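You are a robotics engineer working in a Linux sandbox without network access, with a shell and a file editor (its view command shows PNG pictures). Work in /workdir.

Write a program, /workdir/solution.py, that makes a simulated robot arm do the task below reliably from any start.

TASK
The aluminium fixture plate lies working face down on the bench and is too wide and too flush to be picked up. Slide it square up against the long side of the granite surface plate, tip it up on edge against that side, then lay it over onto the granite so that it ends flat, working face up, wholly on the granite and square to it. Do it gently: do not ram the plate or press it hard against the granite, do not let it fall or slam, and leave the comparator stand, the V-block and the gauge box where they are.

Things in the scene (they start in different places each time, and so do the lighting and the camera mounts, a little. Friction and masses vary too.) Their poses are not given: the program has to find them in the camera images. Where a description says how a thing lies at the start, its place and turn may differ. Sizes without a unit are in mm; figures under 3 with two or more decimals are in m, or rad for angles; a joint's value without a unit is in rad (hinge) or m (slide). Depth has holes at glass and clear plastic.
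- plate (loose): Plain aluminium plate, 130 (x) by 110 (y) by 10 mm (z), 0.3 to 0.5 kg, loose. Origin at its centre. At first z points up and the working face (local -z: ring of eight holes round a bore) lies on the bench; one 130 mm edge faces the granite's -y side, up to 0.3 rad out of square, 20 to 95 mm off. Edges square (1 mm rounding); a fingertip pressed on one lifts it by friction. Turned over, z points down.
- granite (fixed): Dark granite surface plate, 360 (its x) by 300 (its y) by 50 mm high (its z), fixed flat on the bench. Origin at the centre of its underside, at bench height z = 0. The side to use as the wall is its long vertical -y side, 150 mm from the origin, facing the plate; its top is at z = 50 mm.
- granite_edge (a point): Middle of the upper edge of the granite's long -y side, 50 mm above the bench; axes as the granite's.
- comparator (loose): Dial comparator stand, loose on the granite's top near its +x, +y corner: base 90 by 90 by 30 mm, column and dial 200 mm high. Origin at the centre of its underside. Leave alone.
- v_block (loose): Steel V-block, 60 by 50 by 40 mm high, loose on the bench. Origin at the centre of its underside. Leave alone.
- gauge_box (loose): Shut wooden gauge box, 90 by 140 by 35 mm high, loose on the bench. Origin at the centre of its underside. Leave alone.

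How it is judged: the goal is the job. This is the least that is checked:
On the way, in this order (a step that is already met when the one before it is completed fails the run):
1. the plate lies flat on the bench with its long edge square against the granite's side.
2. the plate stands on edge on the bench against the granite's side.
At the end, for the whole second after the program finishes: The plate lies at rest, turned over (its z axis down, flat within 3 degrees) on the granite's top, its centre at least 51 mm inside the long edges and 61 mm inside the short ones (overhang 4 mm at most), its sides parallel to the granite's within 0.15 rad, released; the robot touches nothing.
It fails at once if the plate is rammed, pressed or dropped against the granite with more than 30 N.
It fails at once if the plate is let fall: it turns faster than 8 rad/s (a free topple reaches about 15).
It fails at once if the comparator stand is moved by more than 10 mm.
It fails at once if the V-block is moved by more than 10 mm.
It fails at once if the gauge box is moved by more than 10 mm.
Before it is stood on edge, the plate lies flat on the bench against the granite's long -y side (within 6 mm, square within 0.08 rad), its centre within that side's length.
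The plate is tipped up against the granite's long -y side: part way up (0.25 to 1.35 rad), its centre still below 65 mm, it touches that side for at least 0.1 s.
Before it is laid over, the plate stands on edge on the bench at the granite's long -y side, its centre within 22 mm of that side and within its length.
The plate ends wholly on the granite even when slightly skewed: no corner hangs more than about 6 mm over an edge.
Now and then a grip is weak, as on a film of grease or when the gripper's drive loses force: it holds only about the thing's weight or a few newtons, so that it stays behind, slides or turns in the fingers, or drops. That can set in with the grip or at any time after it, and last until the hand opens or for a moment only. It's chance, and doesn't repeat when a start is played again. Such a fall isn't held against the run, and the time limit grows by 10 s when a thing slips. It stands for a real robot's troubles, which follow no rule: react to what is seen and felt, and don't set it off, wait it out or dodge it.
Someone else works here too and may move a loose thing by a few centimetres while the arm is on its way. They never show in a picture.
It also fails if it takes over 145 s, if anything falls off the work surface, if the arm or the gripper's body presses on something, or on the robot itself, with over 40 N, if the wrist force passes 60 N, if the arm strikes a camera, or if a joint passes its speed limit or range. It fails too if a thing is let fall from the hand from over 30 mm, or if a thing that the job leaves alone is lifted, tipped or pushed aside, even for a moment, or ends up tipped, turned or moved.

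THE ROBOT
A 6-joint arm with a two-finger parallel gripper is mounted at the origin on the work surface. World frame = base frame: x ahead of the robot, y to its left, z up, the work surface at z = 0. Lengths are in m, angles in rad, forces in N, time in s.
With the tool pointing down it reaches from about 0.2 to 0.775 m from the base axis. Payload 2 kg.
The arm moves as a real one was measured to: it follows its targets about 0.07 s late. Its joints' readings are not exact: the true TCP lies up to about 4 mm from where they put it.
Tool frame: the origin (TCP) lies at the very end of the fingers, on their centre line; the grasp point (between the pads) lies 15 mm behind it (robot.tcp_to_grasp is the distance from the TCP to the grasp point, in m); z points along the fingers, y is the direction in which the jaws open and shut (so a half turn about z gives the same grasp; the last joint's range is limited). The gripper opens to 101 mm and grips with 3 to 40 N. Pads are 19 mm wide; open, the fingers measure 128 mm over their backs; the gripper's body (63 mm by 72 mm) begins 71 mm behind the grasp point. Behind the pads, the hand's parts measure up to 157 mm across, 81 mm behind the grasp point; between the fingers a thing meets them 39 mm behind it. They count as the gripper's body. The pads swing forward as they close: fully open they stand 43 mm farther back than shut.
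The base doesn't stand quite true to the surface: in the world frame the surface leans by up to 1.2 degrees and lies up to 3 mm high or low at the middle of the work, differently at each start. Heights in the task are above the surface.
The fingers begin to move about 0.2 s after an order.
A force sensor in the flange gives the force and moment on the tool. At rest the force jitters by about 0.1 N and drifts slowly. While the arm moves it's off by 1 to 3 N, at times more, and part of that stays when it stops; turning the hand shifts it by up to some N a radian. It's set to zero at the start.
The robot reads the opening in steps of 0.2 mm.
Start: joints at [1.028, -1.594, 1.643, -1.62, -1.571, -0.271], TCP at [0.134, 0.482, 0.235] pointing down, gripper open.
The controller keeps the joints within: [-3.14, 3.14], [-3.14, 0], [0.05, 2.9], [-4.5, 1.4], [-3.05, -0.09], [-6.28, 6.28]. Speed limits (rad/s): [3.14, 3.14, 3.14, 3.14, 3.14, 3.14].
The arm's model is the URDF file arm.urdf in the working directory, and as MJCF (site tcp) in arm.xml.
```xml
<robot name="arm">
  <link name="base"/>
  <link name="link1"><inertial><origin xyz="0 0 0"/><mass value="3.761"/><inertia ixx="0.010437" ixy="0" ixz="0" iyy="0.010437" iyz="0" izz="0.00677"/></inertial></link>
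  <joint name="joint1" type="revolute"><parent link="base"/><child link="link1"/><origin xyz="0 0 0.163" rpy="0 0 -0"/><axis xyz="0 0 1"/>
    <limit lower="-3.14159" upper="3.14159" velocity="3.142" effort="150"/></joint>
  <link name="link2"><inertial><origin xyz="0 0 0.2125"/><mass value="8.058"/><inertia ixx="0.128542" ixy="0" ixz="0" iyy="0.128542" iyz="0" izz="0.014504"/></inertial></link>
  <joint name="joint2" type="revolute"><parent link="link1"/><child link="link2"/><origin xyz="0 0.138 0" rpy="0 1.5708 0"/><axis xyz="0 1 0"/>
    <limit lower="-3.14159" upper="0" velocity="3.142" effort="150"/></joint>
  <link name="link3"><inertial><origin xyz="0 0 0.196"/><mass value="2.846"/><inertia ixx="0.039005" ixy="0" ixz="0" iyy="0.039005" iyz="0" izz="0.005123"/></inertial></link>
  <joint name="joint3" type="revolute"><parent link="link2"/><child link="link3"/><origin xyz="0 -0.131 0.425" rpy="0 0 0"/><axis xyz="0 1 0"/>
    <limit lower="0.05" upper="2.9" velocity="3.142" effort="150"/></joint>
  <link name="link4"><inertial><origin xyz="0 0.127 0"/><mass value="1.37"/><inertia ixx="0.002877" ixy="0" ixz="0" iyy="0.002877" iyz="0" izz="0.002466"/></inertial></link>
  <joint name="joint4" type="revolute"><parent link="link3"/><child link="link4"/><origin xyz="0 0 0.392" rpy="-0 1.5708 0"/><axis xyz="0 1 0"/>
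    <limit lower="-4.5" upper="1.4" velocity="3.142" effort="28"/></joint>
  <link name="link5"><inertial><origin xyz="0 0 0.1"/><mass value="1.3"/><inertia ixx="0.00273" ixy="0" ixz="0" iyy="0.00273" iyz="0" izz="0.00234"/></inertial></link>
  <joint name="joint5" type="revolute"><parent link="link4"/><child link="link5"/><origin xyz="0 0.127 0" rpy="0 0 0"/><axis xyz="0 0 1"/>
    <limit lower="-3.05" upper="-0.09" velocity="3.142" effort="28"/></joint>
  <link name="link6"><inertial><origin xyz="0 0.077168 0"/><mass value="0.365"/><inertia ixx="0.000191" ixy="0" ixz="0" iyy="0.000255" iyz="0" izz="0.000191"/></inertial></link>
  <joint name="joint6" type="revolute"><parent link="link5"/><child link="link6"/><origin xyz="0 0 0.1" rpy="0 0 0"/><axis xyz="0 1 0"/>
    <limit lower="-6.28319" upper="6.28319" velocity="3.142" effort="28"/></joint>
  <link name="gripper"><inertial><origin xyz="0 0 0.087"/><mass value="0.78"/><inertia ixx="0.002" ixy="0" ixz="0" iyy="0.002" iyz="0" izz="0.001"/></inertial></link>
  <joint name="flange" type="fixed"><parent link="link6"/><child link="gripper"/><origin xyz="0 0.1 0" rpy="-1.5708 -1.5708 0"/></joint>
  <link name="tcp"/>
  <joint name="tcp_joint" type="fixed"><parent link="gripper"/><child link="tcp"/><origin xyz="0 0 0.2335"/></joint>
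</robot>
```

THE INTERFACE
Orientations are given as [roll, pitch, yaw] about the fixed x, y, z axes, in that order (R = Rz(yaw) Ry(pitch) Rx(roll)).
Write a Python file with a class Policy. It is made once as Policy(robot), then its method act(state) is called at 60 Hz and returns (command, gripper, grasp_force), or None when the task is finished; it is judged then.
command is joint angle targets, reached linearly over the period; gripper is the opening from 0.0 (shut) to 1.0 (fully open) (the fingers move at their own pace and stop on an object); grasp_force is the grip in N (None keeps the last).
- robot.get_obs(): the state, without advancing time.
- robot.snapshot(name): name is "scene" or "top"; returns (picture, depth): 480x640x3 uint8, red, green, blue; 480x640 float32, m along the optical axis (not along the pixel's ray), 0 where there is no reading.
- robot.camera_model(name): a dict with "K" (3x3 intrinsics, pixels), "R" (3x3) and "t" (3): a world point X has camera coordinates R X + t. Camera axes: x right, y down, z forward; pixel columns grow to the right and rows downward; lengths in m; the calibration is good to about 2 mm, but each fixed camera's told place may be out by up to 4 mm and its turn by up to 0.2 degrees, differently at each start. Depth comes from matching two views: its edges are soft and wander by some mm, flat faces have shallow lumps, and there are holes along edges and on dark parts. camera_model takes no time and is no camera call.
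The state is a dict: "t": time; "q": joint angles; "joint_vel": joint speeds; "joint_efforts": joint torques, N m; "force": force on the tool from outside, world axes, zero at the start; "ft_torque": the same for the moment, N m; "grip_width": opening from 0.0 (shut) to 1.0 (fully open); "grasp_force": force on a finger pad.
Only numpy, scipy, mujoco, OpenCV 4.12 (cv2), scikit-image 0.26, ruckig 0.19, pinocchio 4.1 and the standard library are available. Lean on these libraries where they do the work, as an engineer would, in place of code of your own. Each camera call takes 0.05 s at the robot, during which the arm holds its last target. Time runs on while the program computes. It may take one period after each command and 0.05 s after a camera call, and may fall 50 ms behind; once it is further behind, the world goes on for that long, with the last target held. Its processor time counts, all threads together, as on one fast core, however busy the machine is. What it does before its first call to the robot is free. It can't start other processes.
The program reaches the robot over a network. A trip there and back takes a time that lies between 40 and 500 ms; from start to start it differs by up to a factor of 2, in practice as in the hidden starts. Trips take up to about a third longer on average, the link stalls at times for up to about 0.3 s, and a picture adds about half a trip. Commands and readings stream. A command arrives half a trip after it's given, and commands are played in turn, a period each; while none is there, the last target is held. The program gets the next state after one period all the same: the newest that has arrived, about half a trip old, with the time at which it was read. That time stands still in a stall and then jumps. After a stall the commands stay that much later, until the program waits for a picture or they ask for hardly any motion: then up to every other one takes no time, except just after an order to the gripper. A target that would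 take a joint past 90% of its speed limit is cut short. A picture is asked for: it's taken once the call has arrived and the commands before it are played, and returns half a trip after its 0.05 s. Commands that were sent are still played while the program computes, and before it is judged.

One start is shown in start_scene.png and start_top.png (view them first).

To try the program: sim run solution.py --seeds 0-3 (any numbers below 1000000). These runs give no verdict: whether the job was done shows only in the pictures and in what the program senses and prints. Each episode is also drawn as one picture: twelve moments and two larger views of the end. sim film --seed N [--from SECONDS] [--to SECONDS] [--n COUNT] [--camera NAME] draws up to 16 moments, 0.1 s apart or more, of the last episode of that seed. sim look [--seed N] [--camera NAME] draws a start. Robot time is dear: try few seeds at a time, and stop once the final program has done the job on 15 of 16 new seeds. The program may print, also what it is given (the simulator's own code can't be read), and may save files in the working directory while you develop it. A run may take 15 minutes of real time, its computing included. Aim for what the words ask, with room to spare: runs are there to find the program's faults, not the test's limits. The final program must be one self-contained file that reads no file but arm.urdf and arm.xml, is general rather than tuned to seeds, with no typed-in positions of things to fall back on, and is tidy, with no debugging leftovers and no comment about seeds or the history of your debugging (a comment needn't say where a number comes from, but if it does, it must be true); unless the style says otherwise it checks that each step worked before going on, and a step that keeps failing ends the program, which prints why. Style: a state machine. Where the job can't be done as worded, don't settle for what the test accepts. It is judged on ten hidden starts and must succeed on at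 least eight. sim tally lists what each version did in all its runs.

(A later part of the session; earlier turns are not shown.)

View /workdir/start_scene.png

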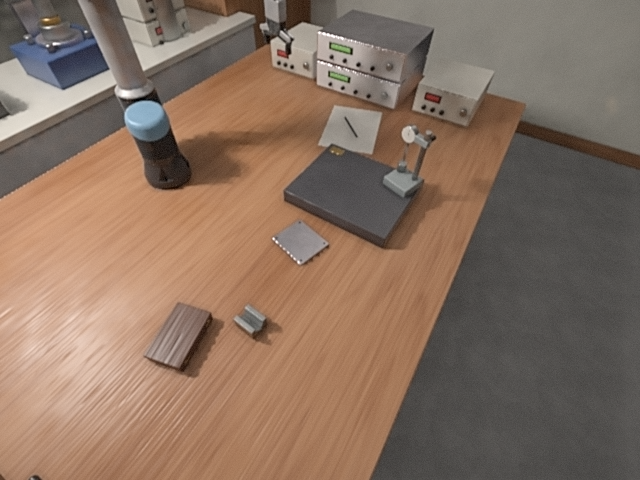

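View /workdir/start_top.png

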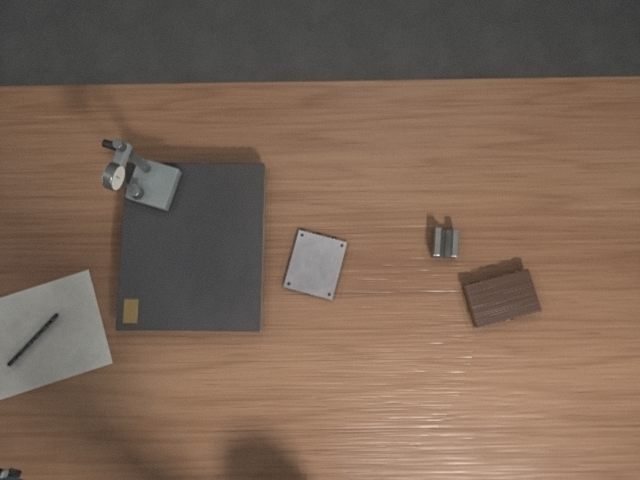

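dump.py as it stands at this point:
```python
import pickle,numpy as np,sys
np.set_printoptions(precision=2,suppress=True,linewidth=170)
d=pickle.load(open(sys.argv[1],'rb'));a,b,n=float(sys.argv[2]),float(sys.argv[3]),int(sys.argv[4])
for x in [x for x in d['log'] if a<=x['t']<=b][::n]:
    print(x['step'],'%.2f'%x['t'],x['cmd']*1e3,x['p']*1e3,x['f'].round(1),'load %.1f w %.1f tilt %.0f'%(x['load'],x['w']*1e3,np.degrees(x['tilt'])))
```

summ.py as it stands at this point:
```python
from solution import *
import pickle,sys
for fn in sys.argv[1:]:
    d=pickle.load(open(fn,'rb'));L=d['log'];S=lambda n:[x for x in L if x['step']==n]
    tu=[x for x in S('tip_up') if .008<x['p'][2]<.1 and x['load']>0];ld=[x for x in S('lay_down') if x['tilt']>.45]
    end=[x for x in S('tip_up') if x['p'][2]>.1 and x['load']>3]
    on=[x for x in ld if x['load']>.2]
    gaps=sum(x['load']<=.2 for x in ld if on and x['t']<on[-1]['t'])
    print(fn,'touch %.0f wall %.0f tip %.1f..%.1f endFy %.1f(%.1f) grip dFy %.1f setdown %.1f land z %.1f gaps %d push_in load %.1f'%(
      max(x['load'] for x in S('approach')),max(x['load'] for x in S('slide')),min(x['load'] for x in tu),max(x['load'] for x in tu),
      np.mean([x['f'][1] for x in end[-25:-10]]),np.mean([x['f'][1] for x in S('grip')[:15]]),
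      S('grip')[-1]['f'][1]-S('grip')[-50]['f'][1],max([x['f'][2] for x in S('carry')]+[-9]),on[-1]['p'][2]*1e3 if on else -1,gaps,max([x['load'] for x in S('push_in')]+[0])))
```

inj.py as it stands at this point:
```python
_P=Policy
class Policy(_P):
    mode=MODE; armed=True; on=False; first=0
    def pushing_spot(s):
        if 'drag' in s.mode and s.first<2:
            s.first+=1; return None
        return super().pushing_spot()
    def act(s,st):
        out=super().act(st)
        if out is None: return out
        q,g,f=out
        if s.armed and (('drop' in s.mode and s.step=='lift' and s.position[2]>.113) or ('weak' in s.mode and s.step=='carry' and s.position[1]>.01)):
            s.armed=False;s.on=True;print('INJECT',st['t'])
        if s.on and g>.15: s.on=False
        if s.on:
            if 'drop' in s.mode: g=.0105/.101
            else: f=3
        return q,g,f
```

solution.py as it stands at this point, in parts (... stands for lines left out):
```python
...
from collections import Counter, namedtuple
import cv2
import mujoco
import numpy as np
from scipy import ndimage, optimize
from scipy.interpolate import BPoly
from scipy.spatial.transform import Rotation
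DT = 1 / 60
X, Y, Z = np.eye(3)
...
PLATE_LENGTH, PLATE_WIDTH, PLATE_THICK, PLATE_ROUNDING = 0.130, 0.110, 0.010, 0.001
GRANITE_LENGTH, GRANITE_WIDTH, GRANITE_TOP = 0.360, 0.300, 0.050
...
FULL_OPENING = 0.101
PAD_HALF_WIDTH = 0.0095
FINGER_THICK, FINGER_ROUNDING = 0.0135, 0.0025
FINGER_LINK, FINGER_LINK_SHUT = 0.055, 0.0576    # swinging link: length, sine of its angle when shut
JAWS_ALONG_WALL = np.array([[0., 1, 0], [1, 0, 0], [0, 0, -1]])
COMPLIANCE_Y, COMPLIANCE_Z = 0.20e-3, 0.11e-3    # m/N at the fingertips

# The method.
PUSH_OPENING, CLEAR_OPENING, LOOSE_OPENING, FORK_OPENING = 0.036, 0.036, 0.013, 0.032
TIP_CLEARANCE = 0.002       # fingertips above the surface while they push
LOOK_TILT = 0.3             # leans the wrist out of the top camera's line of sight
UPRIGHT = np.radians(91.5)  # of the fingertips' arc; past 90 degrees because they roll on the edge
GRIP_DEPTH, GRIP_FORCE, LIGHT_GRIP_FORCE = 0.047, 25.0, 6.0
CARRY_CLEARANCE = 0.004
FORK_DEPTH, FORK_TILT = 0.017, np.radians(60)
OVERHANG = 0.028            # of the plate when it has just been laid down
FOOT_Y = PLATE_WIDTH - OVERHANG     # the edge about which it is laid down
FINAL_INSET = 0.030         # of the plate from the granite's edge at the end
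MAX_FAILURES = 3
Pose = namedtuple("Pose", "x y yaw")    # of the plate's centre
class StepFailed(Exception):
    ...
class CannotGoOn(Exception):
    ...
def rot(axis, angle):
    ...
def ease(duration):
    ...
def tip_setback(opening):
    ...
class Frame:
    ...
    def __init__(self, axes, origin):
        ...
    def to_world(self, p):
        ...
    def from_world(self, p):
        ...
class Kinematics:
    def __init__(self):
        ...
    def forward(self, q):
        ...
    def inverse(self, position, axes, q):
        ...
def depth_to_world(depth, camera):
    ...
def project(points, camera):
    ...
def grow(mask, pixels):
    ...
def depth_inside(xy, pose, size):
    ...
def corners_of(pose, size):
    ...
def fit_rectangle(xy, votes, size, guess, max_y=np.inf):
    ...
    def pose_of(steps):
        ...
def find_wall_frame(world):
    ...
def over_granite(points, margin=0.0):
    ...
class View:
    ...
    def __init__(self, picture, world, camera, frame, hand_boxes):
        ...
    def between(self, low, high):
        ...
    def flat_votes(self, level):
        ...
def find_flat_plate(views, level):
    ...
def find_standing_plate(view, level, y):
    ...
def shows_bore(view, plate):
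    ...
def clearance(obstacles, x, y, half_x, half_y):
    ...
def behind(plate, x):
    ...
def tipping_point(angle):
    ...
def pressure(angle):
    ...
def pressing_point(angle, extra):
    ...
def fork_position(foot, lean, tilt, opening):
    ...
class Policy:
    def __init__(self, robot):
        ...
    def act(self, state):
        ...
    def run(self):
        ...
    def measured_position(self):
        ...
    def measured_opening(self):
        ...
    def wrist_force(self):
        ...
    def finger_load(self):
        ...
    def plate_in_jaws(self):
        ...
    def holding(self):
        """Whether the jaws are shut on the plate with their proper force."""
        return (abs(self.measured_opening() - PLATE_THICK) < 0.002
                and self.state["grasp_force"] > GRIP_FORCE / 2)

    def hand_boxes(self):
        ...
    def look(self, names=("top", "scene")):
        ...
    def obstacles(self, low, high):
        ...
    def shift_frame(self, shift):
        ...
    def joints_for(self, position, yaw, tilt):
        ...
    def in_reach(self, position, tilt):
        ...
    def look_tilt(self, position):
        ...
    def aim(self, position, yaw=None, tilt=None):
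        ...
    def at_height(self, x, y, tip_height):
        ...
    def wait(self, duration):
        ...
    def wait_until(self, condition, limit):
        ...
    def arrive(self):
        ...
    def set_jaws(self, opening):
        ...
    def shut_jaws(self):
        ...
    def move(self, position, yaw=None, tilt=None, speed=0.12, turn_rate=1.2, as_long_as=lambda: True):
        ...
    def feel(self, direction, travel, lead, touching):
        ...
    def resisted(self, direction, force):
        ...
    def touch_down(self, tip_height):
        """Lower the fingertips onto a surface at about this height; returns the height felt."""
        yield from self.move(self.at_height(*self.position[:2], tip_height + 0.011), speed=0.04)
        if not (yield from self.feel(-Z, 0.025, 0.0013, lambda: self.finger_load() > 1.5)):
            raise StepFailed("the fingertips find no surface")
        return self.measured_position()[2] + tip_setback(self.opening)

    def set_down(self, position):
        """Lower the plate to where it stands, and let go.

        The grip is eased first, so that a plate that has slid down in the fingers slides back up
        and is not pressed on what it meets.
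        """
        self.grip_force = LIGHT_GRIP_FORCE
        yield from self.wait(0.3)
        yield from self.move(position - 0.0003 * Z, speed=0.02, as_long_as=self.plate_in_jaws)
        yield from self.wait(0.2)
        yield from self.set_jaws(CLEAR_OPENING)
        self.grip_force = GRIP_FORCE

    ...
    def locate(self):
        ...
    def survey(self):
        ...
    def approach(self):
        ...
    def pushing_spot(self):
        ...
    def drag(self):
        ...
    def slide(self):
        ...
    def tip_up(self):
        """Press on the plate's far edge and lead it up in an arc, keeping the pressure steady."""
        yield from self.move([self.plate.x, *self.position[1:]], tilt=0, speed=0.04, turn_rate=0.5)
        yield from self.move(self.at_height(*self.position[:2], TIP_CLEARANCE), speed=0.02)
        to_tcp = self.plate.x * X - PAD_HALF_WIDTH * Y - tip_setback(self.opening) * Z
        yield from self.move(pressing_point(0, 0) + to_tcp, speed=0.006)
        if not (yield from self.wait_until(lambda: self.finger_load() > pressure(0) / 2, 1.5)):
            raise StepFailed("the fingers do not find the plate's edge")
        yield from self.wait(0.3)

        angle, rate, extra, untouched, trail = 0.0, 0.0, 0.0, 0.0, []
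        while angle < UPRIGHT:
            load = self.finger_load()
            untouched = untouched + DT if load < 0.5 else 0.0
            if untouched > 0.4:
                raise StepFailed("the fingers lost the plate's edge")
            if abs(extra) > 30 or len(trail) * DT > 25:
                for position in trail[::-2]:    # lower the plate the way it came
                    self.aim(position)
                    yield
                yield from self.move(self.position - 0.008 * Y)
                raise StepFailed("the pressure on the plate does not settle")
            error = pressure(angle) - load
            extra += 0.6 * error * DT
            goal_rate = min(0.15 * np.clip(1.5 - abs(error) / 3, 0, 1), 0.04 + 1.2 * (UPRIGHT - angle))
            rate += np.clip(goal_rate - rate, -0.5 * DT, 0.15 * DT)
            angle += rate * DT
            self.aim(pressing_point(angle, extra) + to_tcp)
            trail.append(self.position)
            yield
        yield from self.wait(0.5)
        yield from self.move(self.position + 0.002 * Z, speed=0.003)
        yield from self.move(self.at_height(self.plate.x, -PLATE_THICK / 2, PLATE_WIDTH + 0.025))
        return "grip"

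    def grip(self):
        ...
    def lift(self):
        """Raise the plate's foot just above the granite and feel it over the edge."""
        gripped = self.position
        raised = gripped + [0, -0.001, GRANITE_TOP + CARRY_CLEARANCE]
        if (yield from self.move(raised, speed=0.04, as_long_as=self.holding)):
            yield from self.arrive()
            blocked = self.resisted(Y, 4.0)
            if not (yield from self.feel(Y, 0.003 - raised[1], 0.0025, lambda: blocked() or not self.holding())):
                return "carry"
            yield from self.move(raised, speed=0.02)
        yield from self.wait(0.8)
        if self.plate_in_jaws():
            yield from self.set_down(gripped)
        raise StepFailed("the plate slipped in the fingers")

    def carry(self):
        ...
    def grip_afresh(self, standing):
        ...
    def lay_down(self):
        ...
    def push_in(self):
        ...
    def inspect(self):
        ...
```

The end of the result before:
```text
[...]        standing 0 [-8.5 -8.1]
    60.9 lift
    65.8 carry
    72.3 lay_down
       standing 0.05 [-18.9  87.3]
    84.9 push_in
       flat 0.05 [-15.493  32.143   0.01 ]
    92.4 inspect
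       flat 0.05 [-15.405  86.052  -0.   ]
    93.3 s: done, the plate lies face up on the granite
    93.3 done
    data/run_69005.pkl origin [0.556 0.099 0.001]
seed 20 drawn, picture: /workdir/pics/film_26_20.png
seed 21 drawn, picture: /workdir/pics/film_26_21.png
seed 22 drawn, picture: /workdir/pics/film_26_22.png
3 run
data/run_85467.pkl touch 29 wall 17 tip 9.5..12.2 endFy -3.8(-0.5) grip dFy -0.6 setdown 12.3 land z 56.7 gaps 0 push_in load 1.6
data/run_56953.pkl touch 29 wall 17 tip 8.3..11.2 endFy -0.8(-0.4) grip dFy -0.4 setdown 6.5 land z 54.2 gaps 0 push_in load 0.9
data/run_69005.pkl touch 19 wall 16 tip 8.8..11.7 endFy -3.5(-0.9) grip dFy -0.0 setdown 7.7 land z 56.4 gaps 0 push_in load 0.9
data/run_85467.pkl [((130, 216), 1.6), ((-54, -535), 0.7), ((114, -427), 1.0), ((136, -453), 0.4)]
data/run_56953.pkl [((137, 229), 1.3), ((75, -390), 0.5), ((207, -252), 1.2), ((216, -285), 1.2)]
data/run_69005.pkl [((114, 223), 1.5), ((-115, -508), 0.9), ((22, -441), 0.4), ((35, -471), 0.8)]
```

```bash
cd /workdir; python dump.py data/run_56953.pkl 43.3 51.3 12; echo; python dump.py data/run_69005.pkl 46.8 52.3 10; echo; python dump.py data/run_56953.pkl 36.5 39.3 12;  python dump.py data/run_85467.pkl 60 61.8 6; python dump.py data/run_85467.pkl 19 28 30
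```

```text
grip 43.30 [-20.96  -6.    63.  ] [-21.    -6.01  62.96] [-1.8 -0.   0.8] load 0.0 w 36.0 tilt 0
grip 43.52 [-20.96  -6.    63.  ] [-20.98  -6.    62.98] [-1.3  0.3  0.5] load 0.0 w 16.0 tilt 0
grip 43.72 [-20.96  -6.    63.  ] [-20.78  -5.97  63.17] [-0.8  1.6  2.7] load 46.3 w 9.4 tilt 0
lift 43.92 [-20.96  -6.03  64.63] [-20.8   -5.97  63.16] [-0.9  1.7  2.6] load 46.3 w 9.4 tilt 0
lift 44.12 [-20.96  -6.16  71.47] [-20.77  -6.    63.18] [-0.6  1.6  2.4] load 46.3 w 9.4 tilt 0
lift 44.26 [-20.96  -6.36  82.26] [-20.78  -6.01  63.18] [-0.8  1.9  2.3] load 46.3 w 9.4 tilt 0
lift 44.52 [-20.96  -6.59  94.69] [-21.28  -5.97  65.27] [-1.5  0.3 -4.2] load 44.4 w 9.4 tilt 0
lift 44.69 [-20.96  -6.8  106.12] [-21.27  -6.11  71.34] [-0.7  1.  -4.4] load 44.4 w 9.4 tilt 0
lift 44.84 [-20.96  -6.95 114.13] [-21.23  -6.24  78.86] [-1.7  0.2 -4.6] load 44.4 w 9.4 tilt 0
lift 45.04 [-20.96  -7.   117.  ] [-21.24  -6.46  90.92] [-1.9 -0.2 -3.4] load 44.4 w 9.4 tilt 0
lift 45.27 [-20.96  -7.   117.  ] [-21.19  -6.74 104.67] [-0.7 -0.3 -4. ] load 44.4 w 9.4 tilt 0
lift 45.52 [-20.96  -7.   117.  ] [-21.18  -6.9  114.3 ] [-0.9  0.6 -4.4] load 44.4 w 9.4 tilt 0
lift 45.68 [-20.96  -6.72 117.  ] [-21.14  -6.97 116.69] [-1.2  0.1 -4.5] load 44.4 w 9.4 tilt 0
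lift 45.92 [-20.96  -5.62 117.  ] [-21.21  -6.96 116.71] [-0.9  0.4 -4.3] load 44.4 w 9.4 tilt 0
lift 46.09 [-20.96  -4.52 117.  ] [-21.26  -6.96 116.67] [-1.5  0.5 -4.1] load 54.9 w 9.2 tilt 0
lift 46.32 [-20.96  -4.15 117.  ] [-21.19  -6.65 116.74] [-1.1  0.1 -3.9] load 54.9 w 9.2 tilt 0
lift 46.52 [-20.96  -3.09 117.  ] [-21.21  -5.49 116.72] [-1.4 -0.2 -3.8] load 54.9 w 9.2 tilt 0
lift 46.70 [-20.96  -2.12 117.  ] [-21.2   -4.57 116.74] [-1.5  0.2 -4.3] load 54.9 w 9.2 tilt 0
lift 46.91 [-20.96  -1.34 117.  ] [-21.21  -3.83 116.72] [-1.6 -0.8 -4.5] load 54.9 w 9.2 tilt 0
lift 47.08 [-20.96  -0.73 117.  ] [-21.23  -3.22 116.73] [-2.1 -2.3 -4.2] load 54.9 w 9.2 tilt 0
lift 47.30 [-20.96  -0.48 117.  ] [-21.2   -2.47 116.78] [-2.  -4.2 -3.5] load 54.5 w 9.2 tilt 0
lift 47.52 [-20.96  -5.71 117.  ] [-21.23  -1.86 116.78] [-2.2 -5.3 -2.9] load 55.0 w 9.2 tilt 0
lift 47.70 [-20.96  -7.   117.  ] [-21.2   -1.41 116.81] [-2.5 -6.9 -2.8] load 55.9 w 9.2 tilt 0
lift 47.88 [-20.96  -7.   117.  ] [-21.17  -1.4  116.85] [-1.8 -7.1 -3. ] load 56.2 w 9.2 tilt 0
lift 48.08 [-20.96  -7.   117.  ] [-21.2   -4.88 116.72] [-2.2 -0.2 -4.1] load 54.9 w 9.2 tilt 0
lift 48.31 [-20.96  -7.   117.  ] [-21.23  -6.96 116.68] [-1.2 -0.2 -4.3] load 54.9 w 9.2 tilt 0
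lift 48.48 [-20.96  -7.   117.  ] [-21.23  -6.96 116.7 ] [-1.2 -0.1 -3.9] load 54.9 w 9.2 tilt 0
lift 48.69 [-20.96  -7.   117.  ] [-21.21  -6.97 116.72] [-1.1 -0.3 -4.3] load 54.9 w 9.2 tilt 0
lift 48.91 [-20.96  -6.99 116.28] [-21.19  -6.95 116.74] [-1.1 -0.2 -4. ] load 54.9 w 9.2 tilt 0
lift 49.12 [-20.96  -6.95 114.15] [-21.21  -6.95 116.72] [-0.8 -0.1 -3.8] load 14.9 w 9.9 tilt 0
lift 49.32 [-20.96  -6.88 110.72] [-21.14  -6.97 116.81] [-0.9  0.5 -2.5] load 10.7 w 9.9 tilt 0
lift 49.46 [-20.96  -6.84 108.2 ] [-20.95  -7.02 116.73] [-0.5 -0.1 -0.2] load 0.0 w 0.0 tilt 0
lift 49.68 [-20.96  -6.84 108.2 ] [-20.96  -6.94 114.86] [-1.2  0.2  0.4] load 0.0 w -0.0 tilt 0
lift 49.92 [-20.96  -6.84 108.2 ] [-20.93  -6.91 111.18] [-1.2  0.6  0.4] load 0.0 w -0.0 tilt 0
lift 50.12 [-20.96  -6.84 108.2 ] [-20.54  -6.96 109.04] [-6.4  1.1 17.5] load 16.8 w 0.0 tilt 0
lift 50.30 [-20.96  -6.84 108.2 ] [-20.53  -6.96 109.06] [-6.4  1.3 16.4] load 16.0 w 0.0 tilt 0
lift 50.50 [-20.96  -6.84 108.2 ] [-20.95  -6.85 108.29] [-1.5  1.   0.4] load 0.0 w 18.9 tilt 0
survey 50.67 [-20.96  -6.84 108.2 ] [-20.94  -6.85 108.23] [-1.7  0.8  0.4] load 0.0 w 36.0 tilt 0
survey 50.91 [-20.96  -6.84 108.2 ] [-20.97  -6.83 108.19] [-1.6  0.8  0.4] load 0.0 w 36.0 tilt 0
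survey 51.10 [-20.96  -6.84 108.2 ] [-20.96  -6.83 108.2 ] [-1.4  0.8  0.2] load 0.0 w 36.0 tilt 0
survey 51.29 [-20.96  -6.84 116.54] [-20.95  -6.85 108.2 ] [-1.6  1.   0.3] load 0.0 w 36.0 tilt 0

grip 46.81 [-6.03 -6.   63.  ] [-6.03 -6.02 62.98] [ 2.  -0.7  0.6] load 0.0 w 36.0 tilt 0
grip 46.99 [-6.03 -6.   63.  ] [-6.   -6.02 63.03] [ 1.9 -1.1  0.6] load 0.0 w 15.1 tilt 0
grip 47.12 [-6.03 -6.   63.  ] [-5.93 -5.97 63.13] [ 2.4 -0.9  3. ] load 45.1 w 9.4 tilt 0
lift 47.32 [-6.03 -6.   63.18] [-5.96 -5.94 63.08] [ 2.6 -0.3  1.5] load 27.4 w 9.7 tilt 0
lift 47.48 [-6.03 -6.06 66.36] [-5.96 -5.95 63.06] [ 2.7 -0.7  1.5] load 26.7 w 9.7 tilt 0
lift 47.66 [-6.03 -6.19 73.05] [-5.96 -5.94 63.07] [ 2.6 -0.4  1.4] load 26.7 w 9.7 tilt 0
lift 47.83 [-6.03 -6.36 82.26] [-5.99 -5.96 63.07] [ 2.5 -0.7  0.8] load 26.7 w 9.7 tilt 0
lift 47.96 [-6.03 -6.55 92.61] [-6.12 -5.98 63.74] [ 1.9  0.  -0.6] load 26.2 w 9.7 tilt 0
lift 48.13 [ -6.03  -6.73 102.58] [-6.2  -6.02 65.83] [ 1.5  0.1 -1.6] load 26.2 w 9.7 tilt 0
lift 48.30 [ -6.03  -6.88 110.68] [-6.16 -6.12 72.24] [ 2.3 -0.4 -1.8] load 26.2 w 9.7 tilt 0
lift 48.44 [ -6.03  -6.98 115.71] [-6.16 -6.24 79.79] [ 1.6  0.6 -1.6] load 25.8 w 9.7 tilt 0
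lift 48.66 [ -6.03  -6.98 115.71] [-6.27 -6.51 92.96] [ 1.4 -0.5 -3.8] load 58.3 w 8.8 tilt 0
lift 48.79 [ -6.03  -6.98 115.71] [ -6.25  -6.68 100.98] [ 1.7 -0.2 -3.3] load 58.3 w 8.8 tilt 0
lift 48.98 [ -6.03  -6.98 115.71] [ -6.25  -6.86 110.4 ] [ 1.9  0.6 -3.2] load 58.3 w 8.8 tilt 0
lift 49.08 [ -6.03  -6.98 115.71] [ -6.23  -6.93 113.84] [ 3.  -0.  -4.1] load 58.3 w 8.8 tilt 0
lift 49.32 [ -6.03  -6.98 115.71] [ -6.28  -6.95 115.4 ] [ 1.6 -0.4 -4.6] load 58.3 w 8.8 tilt 0
lift 49.48 [ -6.03  -6.98 115.71] [ -6.27  -6.92 115.38] [ 1.8 -0.8 -4.5] load 58.3 w 8.8 tilt 0
lift 49.65 [ -6.03  -6.97 115.63] [ -6.29  -6.96 115.35] [ 1.7 -0.4 -4.5] load 58.3 w 8.8 tilt 0
lift 49.78 [ -6.03  -6.96 114.7 ] [ -6.29  -6.95 115.37] [ 1.6 -1.  -4.1] load 58.3 w 8.8 tilt 0
lift 49.92 [ -6.03  -6.92 112.79] [ -6.27  -6.95 115.36] [ 1.8 -0.7 -3.8] load 11.4 w 9.9 tilt 0
lift 50.11 [ -6.03  -6.87 109.95] [ -6.15  -6.98 115.51] [ 2.3 -0.3 -2.5] load 10.6 w 9.7 tilt 0
lift 50.28 [ -6.03  -6.86 109.28] [ -6.02  -6.99 115.59] [ 2.1 -0.  -0.7] load 0.0 w -0.0 tilt 0
lift 50.48 [ -6.03  -6.86 109.28] [ -6.01  -6.94 114.29] [ 1.7 -0.2 -0.1] load 0.0 w -0.0 tilt 0
lift 50.61 [ -6.03  -6.86 109.28] [ -6.03  -6.9  112.75] [2.5 0.1 0.5] load 0.0 w -0.0 tilt 0
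lift 50.77 [ -6.03  -6.86 109.28] [ -6.02  -6.85 110.04] [ 2.4  0.1 -0.1] load 0.0 w -0.0 tilt 0
lift 50.94 [ -6.03  -6.86 109.28] [ -5.9   -6.88 109.68] [-0. -0.  6.] load 5.7 w 0.0 tilt 0
lift 51.16 [ -6.03  -6.86 109.28] [ -5.89  -6.92 109.66] [ 0.1 -0.3  5.7] load 5.6 w 0.0 tilt 0
lift 51.33 [ -6.03  -6.86 109.28] [ -6.01  -6.85 109.32] [ 2.1 -0.6  0.2] load 0.0 w 14.5 tilt 0
lift 51.47 [ -6.03  -6.86 109.28] [ -6.03  -6.86 109.29] [ 1.6 -0.5  0. ] load 0.0 w 32.7 tilt 0
lift 51.47 [ -6.03  -6.86 109.28] [ -6.03  -6.86 109.29] [ 1.6 -0.5  0. ] load 0.0 w 32.7 tilt 0
survey 51.83 [ -6.03  -6.86 109.28] [ -6.01  -6.86 109.31] [ 1.8 -0.3 -0.4] load 0.0 w 36.0 tilt 0
survey 51.99 [ -6.03  -6.86 109.28] [ -6.03  -6.86 109.32] [ 2.  -0.5 -0.2] load 0.0 w 36.0 tilt 0
survey 52.12 [ -6.03  -6.86 109.28] [ -6.04  -6.87 109.28] [ 1.8 -0.5 -0. ] load 0.0 w 36.0 tilt 0

tip_up 36.50 [-22.02 -25.03 103.98] [-21.56 -36.73 102.82] [ 0.2 -1.6  7.5] load 7.5 w 36.0 tilt 0
tip_up 36.81 [-22.02 -22.08 104.22] [-21.55 -31.92 103.67] [ 0.2 -1.3  7.4] load 7.0 w 36.0 tilt 0
tip_up 36.99 [-22.02 -19.74 104.34] [-21.56 -29.02 104.05] [ 1.3 -0.8  7.4] load 6.7 w 36.0 tilt 0
tip_up 37.13 [-22.02 -17.9  104.4 ] [-21.54 -26.75 104.34] [ 1.2 -0.   7.5] load 6.5 w 36.0 tilt 0
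tip_up 37.38 [-22.02 -16.45 104.41] [-21.58 -22.89 104.63] [ 0.2 -0.3  6.4] load 6.3 w 36.0 tilt 0
tip_up 37.60 [-22.02 -15.31 104.4 ] [-21.59 -20.19 104.78] [ 0.7 -0.6  6.8] load 6.2 w 36.0 tilt 0
tip_up 37.74 [-22.02 -14.69 104.39] [-21.61 -18.75 104.82] [ 1.1 -0.1  6.3] load 6.2 w 36.0 tilt 0
tip_up 37.97 [-22.02 -14.69 104.39] [-21.58 -16.97 104.89] [0.9 0.2 7.2] load 6.3 w 36.0 tilt 0
tip_up 38.19 [-22.02 -14.69 104.39] [-21.6  -15.59 104.86] [1.3 0.7 6.2] load 6.6 w 36.0 tilt 0
tip_up 38.39 [-22.02 -14.69 104.68] [-21.55 -14.85 104.89] [ 1.1 -0.9  6.2] load 6.9 w 36.0 tilt 0
tip_up 38.58 [-22.02 -14.69 105.54] [-21.59 -14.87 104.88] [ 1.3 -0.8  6.1] load 6.9 w 36.0 tilt 0
tip_up 38.75 [-22.02 -14.69 106.28] [-21.56 -14.9  104.89] [ 1.3 -0.8  6.1] load 6.9 w 36.0 tilt 0
tip_up 38.99 [-22.02 -13.27 109.97] [-21.75 -14.8  105.04] [ 2.1 -0.1  0.5] load 1.1 w 36.0 tilt 0
tip_up 39.21 [-22.02  -6.42 127.27] [-22.04 -14.69 105.74] [ 1.2 -0.3 -0.1] load 0.0 w 36.0 tilt 0
carry 60.01 [ -0.  87. 117.] [ -0.27  87.   116.68] [ 4.8 -2.2 -3.6] load 43.3 w 9.4 tilt 0
carry 60.10 [ -0.  87. 117.] [ -0.29  87.   116.67] [ 4.8 -1.4 -4. ] load 43.3 w 9.4 tilt 0
carry 60.19 [ -0.    87.   115.61] [ -0.28  86.98 116.65] [ 4.  -1.7 -3.8] load 43.3 w 9.4 tilt 0
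carry 60.29 [ -0.    87.   112.95] [ -0.27  86.99 116.67] [ 4.2 -2.5 -4. ] load 43.3 w 9.4 tilt 0
carry 60.33 [ -0.   87.  112.7] [ -0.26  86.99 116.69] [ 4.7 -2.2 -3.4] load 43.3 w 9.4 tilt 0
carry 60.42 [ -0.   87.  112.7] [ -0.25  87.   116.72] [ 4.9 -3.2 -4. ] load 19.4 w 9.7 tilt 0
carry 60.61 [ -0.   87.  112.7] [ -0.27  86.99 116.66] [ 5.1 -2.7 -4.4] load 19.4 w 9.7 tilt 0
carry 60.62 [ -0.   87.  112.7] [ -0.27  86.98 116.66] [ 4.9 -2.8 -4.3] load 19.4 w 9.7 tilt 0
carry 60.69 [ -0.   87.  112.7] [ -0.28  86.98 116.66] [ 5.1 -2.8 -4.3] load 19.4 w 9.7 tilt 0
carry 60.91 [ -0.   87.  112.7] [ -0.08  86.95 113.27] [ 1.6 -2.6 11.1] load 11.4 w 9.9 tilt 0
carry 60.97 [ -0.   87.  112.7] [  0.24  86.99 113.24] [ 2.5 -2.  10.7] load 11.3 w 9.9 tilt 0
carry 61.05 [ -0.   87.  112.7] [  0.28  86.98 113.25] [ 2.4 -1.9  9.6] load 10.9 w 9.9 tilt 0
carry 61.12 [ -0.   87.  112.7] [  0.27  87.   113.26] [ 2.7 -2.   9.5] load 10.9 w 9.9 tilt 0
carry 61.23 [ -0.   87.  112.7] [  0.27  86.97 113.23] [ 2.8 -2.2  9.8] load 10.9 w 9.9 tilt 0
carry 61.33 [ -0.   87.  112.7] [  0.03  86.99 112.8 ] [ 5.1 -2.1  0.9] load 0.0 w 20.2 tilt 0
lay_down 61.51 [ -0.    87.   112.94] [ -0.    87.   112.68] [ 5.1 -2.1  1. ] load 0.0 w 36.0 tilt 0
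lay_down 61.61 [ -0.    87.   116.35] [  0.03  87.   112.7 ] [ 5.  -2.3  1.2] load 0.0 w 36.0 tilt 0
lay_down 61.71 [ -0.   87.  122.9] [ -0.    87.01 112.69] [ 5.  -1.9  0.9] load 0.0 w 36.0 tilt 0
lay_down 61.78 [ -0.    87.   130.75] [  0.02  87.   112.7 ] [ 5.1 -2.1  1.2] load 0.0 w 36.0 tilt 0
slide 19.01 [ -21.03 -147.45   -1.15] [ -21.04 -150.     -1.14] [-0.4 -0.8 -0.5] load 0.9 w 36.0 tilt 0
slide 19.51 [ -21.03 -144.95   -1.15] [ -21.01 -147.75   -1.12] [-0.7 -0.7  0.8] load 1.0 w 36.0 tilt 0
slide 20.02 [ -21.03 -142.59   -1.15] [ -21.02 -145.12   -1.12] [-0.9 -1.1  0.3] load 0.9 w 36.0 tilt 0
slide 20.51 [ -21.03 -140.66   -1.15] [ -20.99 -143.46   -1.11] [-1.2 -1.5  1. ] load 0.9 w 36.0 tilt 0
slide 20.99 [ -21.03 -138.35   -1.15] [ -21.   -141.15   -1.09] [-1.3 -1.4  0.2] load 0.9 w 36.0 tilt 0
slide 21.49 [ -21.03 -136.2    -1.15] [ -20.99 -139.     -1.1 ] [-2.  -0.6  0.1] load 1.0 w 36.0 tilt 0
slide 21.96 [ -21.03 -134.43   -1.15] [ -20.98 -137.24   -1.08] [-1.7 -1.5  0.6] load 1.0 w 36.0 tilt 0
slide 22.46 [ -21.03 -131.91   -1.15] [ -21.   -134.71   -1.12] [-1.5 -1.1  0.3] load 1.0 w 36.0 tilt 0
slide 22.97 [ -21.03 -129.66   -1.15] [ -20.98 -132.46   -1.11] [-0.8 -1.3  0.6] load 0.9 w 36.0 tilt 0
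slide 23.51 [ -21.03 -127.54   -1.15] [ -21.01 -130.31   -1.1 ] [-1.2 -1.9  0.2] load 1.0 w 36.0 tilt 0
slide 24.02 [ -21.03 -125.81   -1.15] [ -21.   -128.61   -1.1 ] [-1.1 -1.4 -0.2] load 1.0 w 36.0 tilt 0
slide 24.52 [ -21.03 -123.96   -1.15] [ -20.97 -126.71   -1.1 ] [-1.3 -1.   0.2] load 1.0 w 36.0 tilt 0
slide 25.02 [ -21.03 -121.59   -1.15] [ -20.99 -124.39   -1.1 ] [-2.  -1.6  0.1] load 1.0 w 36.0 tilt 0
slide 25.52 [ -21.03 -119.64   -1.15] [ -20.97 -122.28   -1.09] [-1.2 -1.2  0.5] load 1.0 w 36.0 tilt 0
slide 25.98 [ -21.03 -117.59   -1.15] [ -20.95 -120.39   -1.07] [-1.1 -2.1  0.6] load 1.0 w 36.0 tilt 0
slide 26.52 [ -21.03 -115.27   -1.15] [ -20.97 -118.07   -1.08] [-1.  -1.8  0.4] load 1.0 w 36.0 tilt 0
slide 26.96 [ -21.03 -113.48   -1.15] [ -21.06 -116.28   -1.07] [-2.6 -4.8  1.2] load 4.3 w 36.0 tilt 0
slide 27.52 [ -21.03 -119.43   -0.9 ] [ -21.05 -115.7    -0.89] [ -2.7 -16.7  -1.4] load 16.6 w 36.0 tilt 1
```

```bash
cd /workdir; python - <<'E'
s=open('solution.py').read()
def rep(a,b):
    global s
    assert s.count(a)==1,a
    s=s.replace(a,b)
rep("0.047, 25.0, 6.0","0.047, 25.0, 4.5")
rep("> GRIP_FORCE / 2)","> 0.7 * GRIP_FORCE)")
rep("0.025, 0.0013, lambda","0.025, 0.0011, lambda")
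rep('''        yield from self.wait(0.3)
        yield from self.move(position - 0.0003 * Z, speed=0.02, as_long_as=self.plate_in_jaws)
''','''        yield from self.wait_until(lambda: self.state["grasp_force"] < 1.4 * LIGHT_GRIP_FORCE, 1.5)
        yield from self.move(position - 0.0003 * Z, speed=0.02)
''')
rep('''        if self.plate_in_jaws():
            yield from self.set_down(gripped)
''','''        # The plate may hang by its very edge: go by feel until the fingertips are past its top.
        past_top = self.position[2] - (PLATE_WIDTH - 0.008)
        if past_top > 0 and self.plate_in_jaws():
            landed = self.resisted(-Z, 3.0)
            if (yield from self.feel(-Z, past_top, 0.0012, lambda: landed() or not self.plate_in_jaws())):
                raise StepFailed("the plate slid down to the fingertips")
        if self.plate_in_jaws():
            yield from self.set_down(gripped)
''')
open('solution.py','w').write(s)
E
cat solution.py devtail.py > dev.py; (cat dev.py; echo "MODE='drop'"; sed 's/s.position\[2\]>.113/s.position[2]>.085/' inj.py) > d1.py; sim run d1.py --seeds 19 | tee out.txt; python summ.py $(grep -o 'data/run_[0-9]*.pkl' out.txt)
```

```text
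seed 19: ran (107.41 s, 1.18 s of it while the program computed)
  peaks (forces smoothed over 0.04 s; joint_speed as a share of its limit): {'wrist_N': 22.79, 'joint_speed': 0.59}
  printed:
       flat 0 [ -23.771 -109.169    0.024]
    0.0 locate
    4.5 approach
       flat 0 [ -23.228 -110.57     0.042]
       shift [0.   0.   2.15]
    13.9 slide
       flat 0 [-21.582 -55.218  -0.003]
       shift [-0.   -3.26 -0.  ]
    20.0 tip_up
    37.3 grip
       standing 0 [-25.6  -5.7]
    41.8 s: grip failed: the jaws have no proper hold on the plate
    41.8 survey
       standing 0 [-24.9  -6.7]
       flat 0.05 None
       flat 0 None
    44.9 grip
       standing 0 [-24.2  -7.1]
    50.8 lift
    INJECT 51.4083
    63.5 s: lift failed: the plate slipped in the fingers
    63.5 survey
       standing 0 [-16.   -6.4]
       flat 0.05 None
       flat 0 None
    66.5 grip
       standing 0 [-14.5  -7.2]
    72.5 lift
    77.2 carry
    83.8 lay_down
       standing 0.05 [-12.3  86.2]
    96.1 push_in
       flat 0.05 [-8.794 30.798  0.026]
    103.4 inspect
       flat 0.05 [-9.105 83.307  0.001]
    104.2 s: done, the plate lies face up on the granite
    104.2 done
    data/run_86840.pkl origin [0.537 0.143 0.003]
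seed 19 drawn, picture: /workdir/pics/film_27_19.png
1 run
data/run_86840.pkl touch 21 wall 18 tip 8.7..12.8 endFy -2.0(0.3) grip dFy -0.7 setdown 10.6 land z 56.8 gaps 0 push_in load 0.7
```

```bash
cd /workdir; python dump.py data/run_86840.pkl 41.2 42.5 4; echo; python dump.py data/run_86840.pkl 51.5 64 25; echo;python dump.py data/run_86840.pkl 82 84 8; python dump.py data/run_86840.pkl 93.3 94.8 4
```

```text
grip 41.21 [-25.59  -6.    63.  ] [-25.7   -6.03  63.09] [-1.4  0.  -1.3] load 0.0 w 36.0 tilt 0
grip 41.25 [-25.59  -6.    63.  ] [-25.65  -6.03  62.98] [-0.8  0.3 -1.1] load 0.0 w 36.0 tilt 0
grip 41.30 [-25.59  -6.    63.  ] [-25.62  -6.01  62.97] [-0.9  0.2 -0.5] load 0.0 w 36.0 tilt 0
grip 41.37 [-25.59  -6.    63.  ] [-25.58  -6.01  63.01] [-1.1  0.3 -0.8] load 0.0 w 36.0 tilt 0
grip 41.47 [-25.59  -6.    63.  ] [-25.59  -6.    62.98] [-0.8  0.3 -0.9] load 0.0 w 25.7 tilt 0
grip 41.51 [-25.59  -6.    63.  ] [-25.59  -6.    63.  ] [-1.   0.5 -0.9] load 0.0 w 20.4 tilt 0
grip 41.57 [-25.59  -6.    63.  ] [-25.59  -5.99  62.99] [-1.3  3.6 -0.3] load 0.2 w 12.9 tilt 0
grip 41.63 [-25.59  -6.    63.  ] [-25.47  -5.93  63.15] [-0.8  0.2  0.8] load 46.2 w 9.4 tilt 0
grip 41.73 [-25.59  -6.    63.  ] [-25.44  -5.94  63.19] [-1.1  0.8  1.2] load 46.5 w 9.4 tilt 0
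grip 41.78 [-25.59  -6.    63.  ] [-25.52  -5.92  63.1 ] [-0.7  0.5 -1.1] load 31.4 w 9.7 tilt 0
survey 41.85 [-25.59  -6.    63.  ] [-25.52  -5.96  63.09] [-0.3  0.5  0.3] load 20.0 w 9.7 tilt 0
survey 41.91 [-25.59  -6.    63.  ] [-25.52  -5.93  63.08] [-0.4  0.8  0.4] load 19.2 w 9.7 tilt 0
survey 41.98 [-25.59  -6.    63.  ] [-25.54  -5.94  63.06] [-0.4  0.7  0.3] load 19.1 w 9.7 tilt 0
survey 42.04 [-25.59  -6.    63.  ] [-25.52  -5.95  63.07] [-0.7  0.6  0.2] load 19.0 w 9.7 tilt 0
survey 42.11 [-25.59  -6.    63.  ] [-25.52  -5.98  63.04] [-0.5  0.9  0.4] load 19.0 w 9.7 tilt 0
survey 42.19 [-25.59  -6.    63.  ] [-25.5   -5.95  63.08] [-0.6  0.8  0.2] load 19.0 w 9.7 tilt 0
survey 42.26 [-25.59  -6.    63.  ] [-25.54  -5.96  63.05] [-0.5  0.7  0.5] load 19.0 w 9.7 tilt 0
survey 42.33 [-25.59  -6.    63.11] [-25.53  -5.93  63.09] [-0.7  0.7  0.4] load 19.0 w 9.7 tilt 0
survey 42.39 [-25.59  -6.    65.66] [-25.54  -5.94  63.06] [-0.6  0.6  0.4] load 19.0 w 9.7 tilt 0
survey 42.48 [-25.59  -6.    71.34] [-25.52  -5.98  63.04] [-0.3  0.7  0.4] load 19.0 w 9.7 tilt 0

lift 51.51 [-24.17  -6.53  91.57] [-24.43  -6.1   64.37] [-1.2 -0.1 -4.1] load 44.5 w 9.4 tilt 0
lift 51.77 [-24.17  -6.93 113.12] [-24.47  -6.25  73.73] [-0.8 -0.5 -4.7] load 44.5 w 9.4 tilt 0
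lift 52.33 [-24.17  -7.   116.82] [-24.3   -6.7   98.79] [ 0.4  0.7 -1. ] load 0.0 w 10.5 tilt 0
lift 52.76 [-24.17  -7.   116.82] [-24.14  -6.97 116.12] [-0.5 -0.7 -0.8] load 0.0 w 10.5 tilt 0
lift 53.17 [-24.17  -7.   116.11] [-24.16  -7.01 116.83] [-0.7 -0.2 -1.4] load 0.0 w 10.5 tilt 0
lift 53.53 [-24.17  -7.   115.46] [-24.21  -6.99 116.66] [-0.8 -0.1 -0.9] load 0.0 w 10.5 tilt 0
lift 54.01 [-24.17  -7.   114.54] [-24.16  -7.03 115.59] [-0.8 -0.8 -1. ] load 0.0 w 10.5 tilt 0
lift 54.39 [-24.17  -7.   113.71] [-24.17  -7.   114.91] [-0.9 -0.2 -0.6] load 0.0 w 10.5 tilt 0
lift 54.82 [-24.17  -7.   112.72] [-24.17  -6.98 113.92] [-0.3  0.4 -0.6] load 0.0 w 10.5 tilt 0
lift 55.25 [-24.17  -7.   111.94] [-24.19  -7.01 112.89] [ 0.4  0.3 -0. ] load 0.0 w 10.5 tilt 0
lift 55.67 [-24.17  -7.   111.08] [-24.16  -7.01 112.28] [ 0.4 -0.4 -0.5] load 0.0 w 10.5 tilt 0
lift 56.09 [-24.17  -7.   110.36] [-24.15  -7.   111.3 ] [-0.8 -0.3 -0.7] load 0.0 w 10.5 tilt 0
lift 56.50 [-24.17  -7.   109.38] [-24.19  -7.   110.55] [-0.9 -0.2 -0.7] load 0.0 w 10.5 tilt 0
lift 56.91 [-24.17  -7.   108.56] [-24.17  -7.   109.74] [-0.9 -0.2  0. ] load 0.0 w 10.5 tilt 0
lift 57.27 [-24.17  -7.   107.83] [-24.18  -7.   109.  ] [-0.3 -0.6  0.4] load 0.1 w 10.5 tilt 0
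lift 57.75 [-24.17  -7.   106.76] [-24.18  -6.98 107.96] [-1.2 -0.   0.1] load 0.1 w 10.5 tilt 0
lift 58.08 [-24.17  -7.   106.11] [-24.18  -7.   107.29] [-0.6 -0.5  0.5] load 0.1 w 10.5 tilt 0
lift 58.59 [-24.17  -7.   105.14] [-24.17  -6.98 106.34] [-0.5 -0.1  0.5] load 0.1 w 10.5 tilt 0
lift 58.99 [-24.17  -7.   104.2 ] [-24.19  -7.01 105.27] [-0.1 -0.6  0.4] load 0.1 w 10.5 tilt 0
lift 59.37 [-24.17  -7.   103.4 ] [-24.17  -7.   104.58] [-0.7  0.3  0.3] load 0.1 w 10.5 tilt 0
lift 59.84 [-24.17  -7.   102.43] [-24.18  -6.97 103.62] [-1.4  0.3  0.2] load 0.1 w 10.5 tilt 0
lift 60.26 [-24.17  -7.   102.  ] [-24.18  -6.96 102.59] [-1.4  0.4  0.3] load 0.1 w 10.5 tilt 0
lift 60.63 [-24.17  -6.97 100.83] [-24.17  -6.98 102.  ] [-1.3  0.5  0.3] load 0.1 w 10.5 tilt 0
lift 61.08 [-24.17  -6.76  92.77] [-24.17  -7.01 101.64] [-0.4  0.6 -0.2] load 0.1 w 10.5 tilt 0
lift 61.51 [-24.17  -6.45  80.26] [-24.17  -6.85  96.18] [-0.9 -0.  -0. ] load 0.0 w 10.5 tilt 0
lift 61.92 [-24.17  -6.15  68.64] [-24.15  -6.64  87.7 ] [-0.9 -0.9 -0.3] load 0.0 w 10.5 tilt 0
lift 62.30 [-24.17  -6.    62.87] [-24.15  -6.36  76.12] [-0.8 -0.6  0.3] load 0.1 w 10.5 tilt 0
lift 62.72 [-24.17  -6.    62.7 ] [-24.17  -6.11  65.95] [-1.  -0.7 -0. ] load 0.2 w 10.5 tilt 0
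lift 63.15 [-24.17  -6.    62.7 ] [-24.19  -6.02  62.69] [-1.6 -1.   0.3] load 0.2 w 10.5 tilt 0
survey 63.59 [-24.17  -6.    62.7 ] [-24.16  -6.    62.7 ] [-1.6 -1.  -0. ] load 0.0 w 36.0 tilt 0
survey 64.00 [-24.17  -6.    62.81] [-24.18  -6.01  62.69] [-1.5 -0.9  0.1] load 0.0 w 36.0 tilt 0

carry 82.00 [-10.  87. 117.] [-10.    87.06 116.99] [ 0.8 -0.3 -0.6] load 44.0 w 9.4 tilt 0
carry 82.12 [-10.  87. 117.] [ -9.99  87.06 116.99] [ 0.5 -0.4 -0.7] load 44.0 w 9.4 tilt 0
carry 82.28 [-10.  87. 117.] [-10.    87.06 117.01] [ 0.1 -0.  -1.1] load 43.9 w 9.4 tilt 0
carry 82.38 [-10.  87. 117.] [ -9.97  87.06 117.  ] [ 1.3  0.2 -1.2] load 43.9 w 9.4 tilt 0
carry 82.52 [-10.    87.   116.46] [-10.06  87.02 116.91] [ 1.  -1.6 -0.4] load 12.9 w 9.9 tilt 0
carry 82.67 [-10.    87.   112.95] [-10.04  87.02 116.94] [ 1.3 -1.  -2.1] load 12.3 w 9.9 tilt 0
carry 82.77 [-10.   87.  112.7] [-10.06  87.02 116.93] [ 1.1 -1.  -2.5] load 12.3 w 9.9 tilt 0
carry 82.89 [-10.   87.  112.7] [-10.05  87.   116.94] [ 0.9 -1.  -2.2] load 12.3 w 9.9 tilt 0
carry 83.08 [-10.   87.  112.7] [-10.02  87.02 116.87] [ 0.2 -1.1  1.5] load 13.5 w 9.9 tilt 0
carry 83.17 [-10.   87.  112.7] [ -9.54  87.19 116.04] [-0.6 -1.2  9.6] load 12.0 w 9.9 tilt 0
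carry 83.30 [-10.   87.  112.7] [ -9.37  87.14 113.77] [ 0.5 -0.9 10.2] load 12.3 w 9.9 tilt 0
carry 83.47 [-10.   87.  112.7] [ -9.36  87.18 113.74] [ 0.1 -0.8 10.3] load 12.1 w 9.9 tilt 0
carry 83.59 [-10.   87.  112.7] [ -9.82  87.08 113.16] [ 1.1  0.1 -0.1] load 0.0 w 14.9 tilt 0
carry 83.72 [-10.   87.  112.7] [-10.02  87.   112.71] [ 0.5 -0.4  0.3] load 0.0 w 31.8 tilt 0
lay_down 83.88 [-10.    87.   114.16] [-10.    87.02 112.71] [ 0.8 -0.6 -0.1] load 0.0 w 36.0 tilt 0
lay_down 84.00 [-10.    87.   121.66] [ -9.99  87.01 112.69] [ 1.  -0.6  0. ] load 0.0 w 36.0 tilt 0
lay_down 93.31 [-12.27  -2.09  61.12] [-12.36   0.43  76.76] [ 1.8  0.2 -1.9] load 1.2 w 32.0 tilt 60
lay_down 93.38 [-12.27  -2.17  59.89] [-12.35  -0.02  74.92] [ 1.6 -0.3 -2. ] load 1.2 w 32.0 tilt 60
lay_down 93.45 [-12.27  -2.24  58.75] [-12.35  -0.46  72.92] [ 1.8  0.4 -2.6] load 1.2 w 32.0 tilt 60
lay_down 93.52 [-12.27  -2.29  57.68] [-12.33  -0.79  71.25] [ 1.6  0.8 -2. ] load 1.2 w 32.0 tilt 60
lay_down 93.58 [-12.27  -2.32  56.69] [-12.35  -1.08  69.55] [ 1.1  0.2 -2.2] load 1.2 w 32.0 tilt 60
lay_down 93.65 [-12.27  -2.34  55.79] [-12.34  -1.33  67.93] [ 1.3  0.  -2.3] load 1.2 w 32.0 tilt 60
lay_down 93.70 [-12.27  -2.36  54.98] [-12.36  -1.5   66.75] [ 0.6 -0.1 -2. ] load 1.2 w 32.0 tilt 60
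lay_down 93.77 [-12.27  -2.37  54.25] [-12.39  -1.68  65.23] [ 0.5 -0.3 -1.9] load 1.2 w 32.0 tilt 60
lay_down 93.83 [-12.27  -2.37  53.62] [-12.36  -1.83  63.98] [ 0.9 -0.2 -2.7] load 1.2 w 32.0 tilt 60
lay_down 93.89 [-12.27  -2.37  53.07] [-12.38  -1.95  62.6 ] [ 1.1 -0.4 -2.1] load 1.2 w 32.0 tilt 60
lay_down 93.97 [-12.27  -2.37  52.62] [-12.36  -2.1   60.97] [ 1.8 -0.4 -1.5] load 1.2 w 32.0 tilt 60
lay_down 94.04 [-12.27  -2.36  52.26] [-12.37  -2.18  59.74] [ 1.  -0.3 -2.1] load 1.2 w 32.0 tilt 60
lay_down 94.09 [-12.27  -2.36  52.  ] [-12.36  -2.23  58.87] [ 0.7 -0.9 -2.2] load 1.2 w 32.0 tilt 60
lay_down 94.16 [-12.27  -2.35  51.83] [-12.37  -2.28  57.78] [ 1.1 -0.3 -1.8] load 1.2 w 32.0 tilt 60
lay_down 94.22 [-12.27  -2.35  51.76] [-12.35  -2.33  56.8 ] [ 0.9 -0.1 -1. ] load 0.5 w 32.0 tilt 60
lay_down 94.29 [-12.27  -2.35  51.76] [-12.29  -2.35  55.95] [ 1.2 -0.5 -0.2] load 0.0 w 32.0 tilt 60
lay_down 94.37 [-12.27  -2.35  51.76] [-12.27  -2.36  55.06] [ 0.8 -0.4  0.1] load 0.0 w 32.0 tilt 60
lay_down 94.43 [-12.27  -2.35  51.76] [-12.28  -2.35  54.31] [ 0.8 -0.5 -1. ] load 0.0 w 32.0 tilt 60
lay_down 94.50 [-12.27  -2.35  51.76] [-12.27  -2.36  53.68] [ 0.2  0.  -1.6] load 0.0 w 32.0 tilt 60
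lay_down 94.57 [-12.27  -2.35  51.76] [-12.26  -2.38  53.13] [ 0.8 -0.2 -0.7] load 0.0 w 32.0 tilt 60
lay_down 94.59 [-12.27  -2.35  51.76] [-12.3   -2.34  52.95] [ 1.2 -0.1 -0.9] load 0.0 w 32.0 tilt 60
lay_down 94.66 [-12.27  -2.35  51.76] [-12.29  -2.36  52.51] [ 0.9 -0.5 -0.4] load 0.0 w 32.0 tilt 60
lay_down 94.76 [-12.27  -2.63  51.76] [-12.27  -2.36  52.06] [ 0.5 -0.9 -0.2] load 0.0 w 32.0 tilt 60
```

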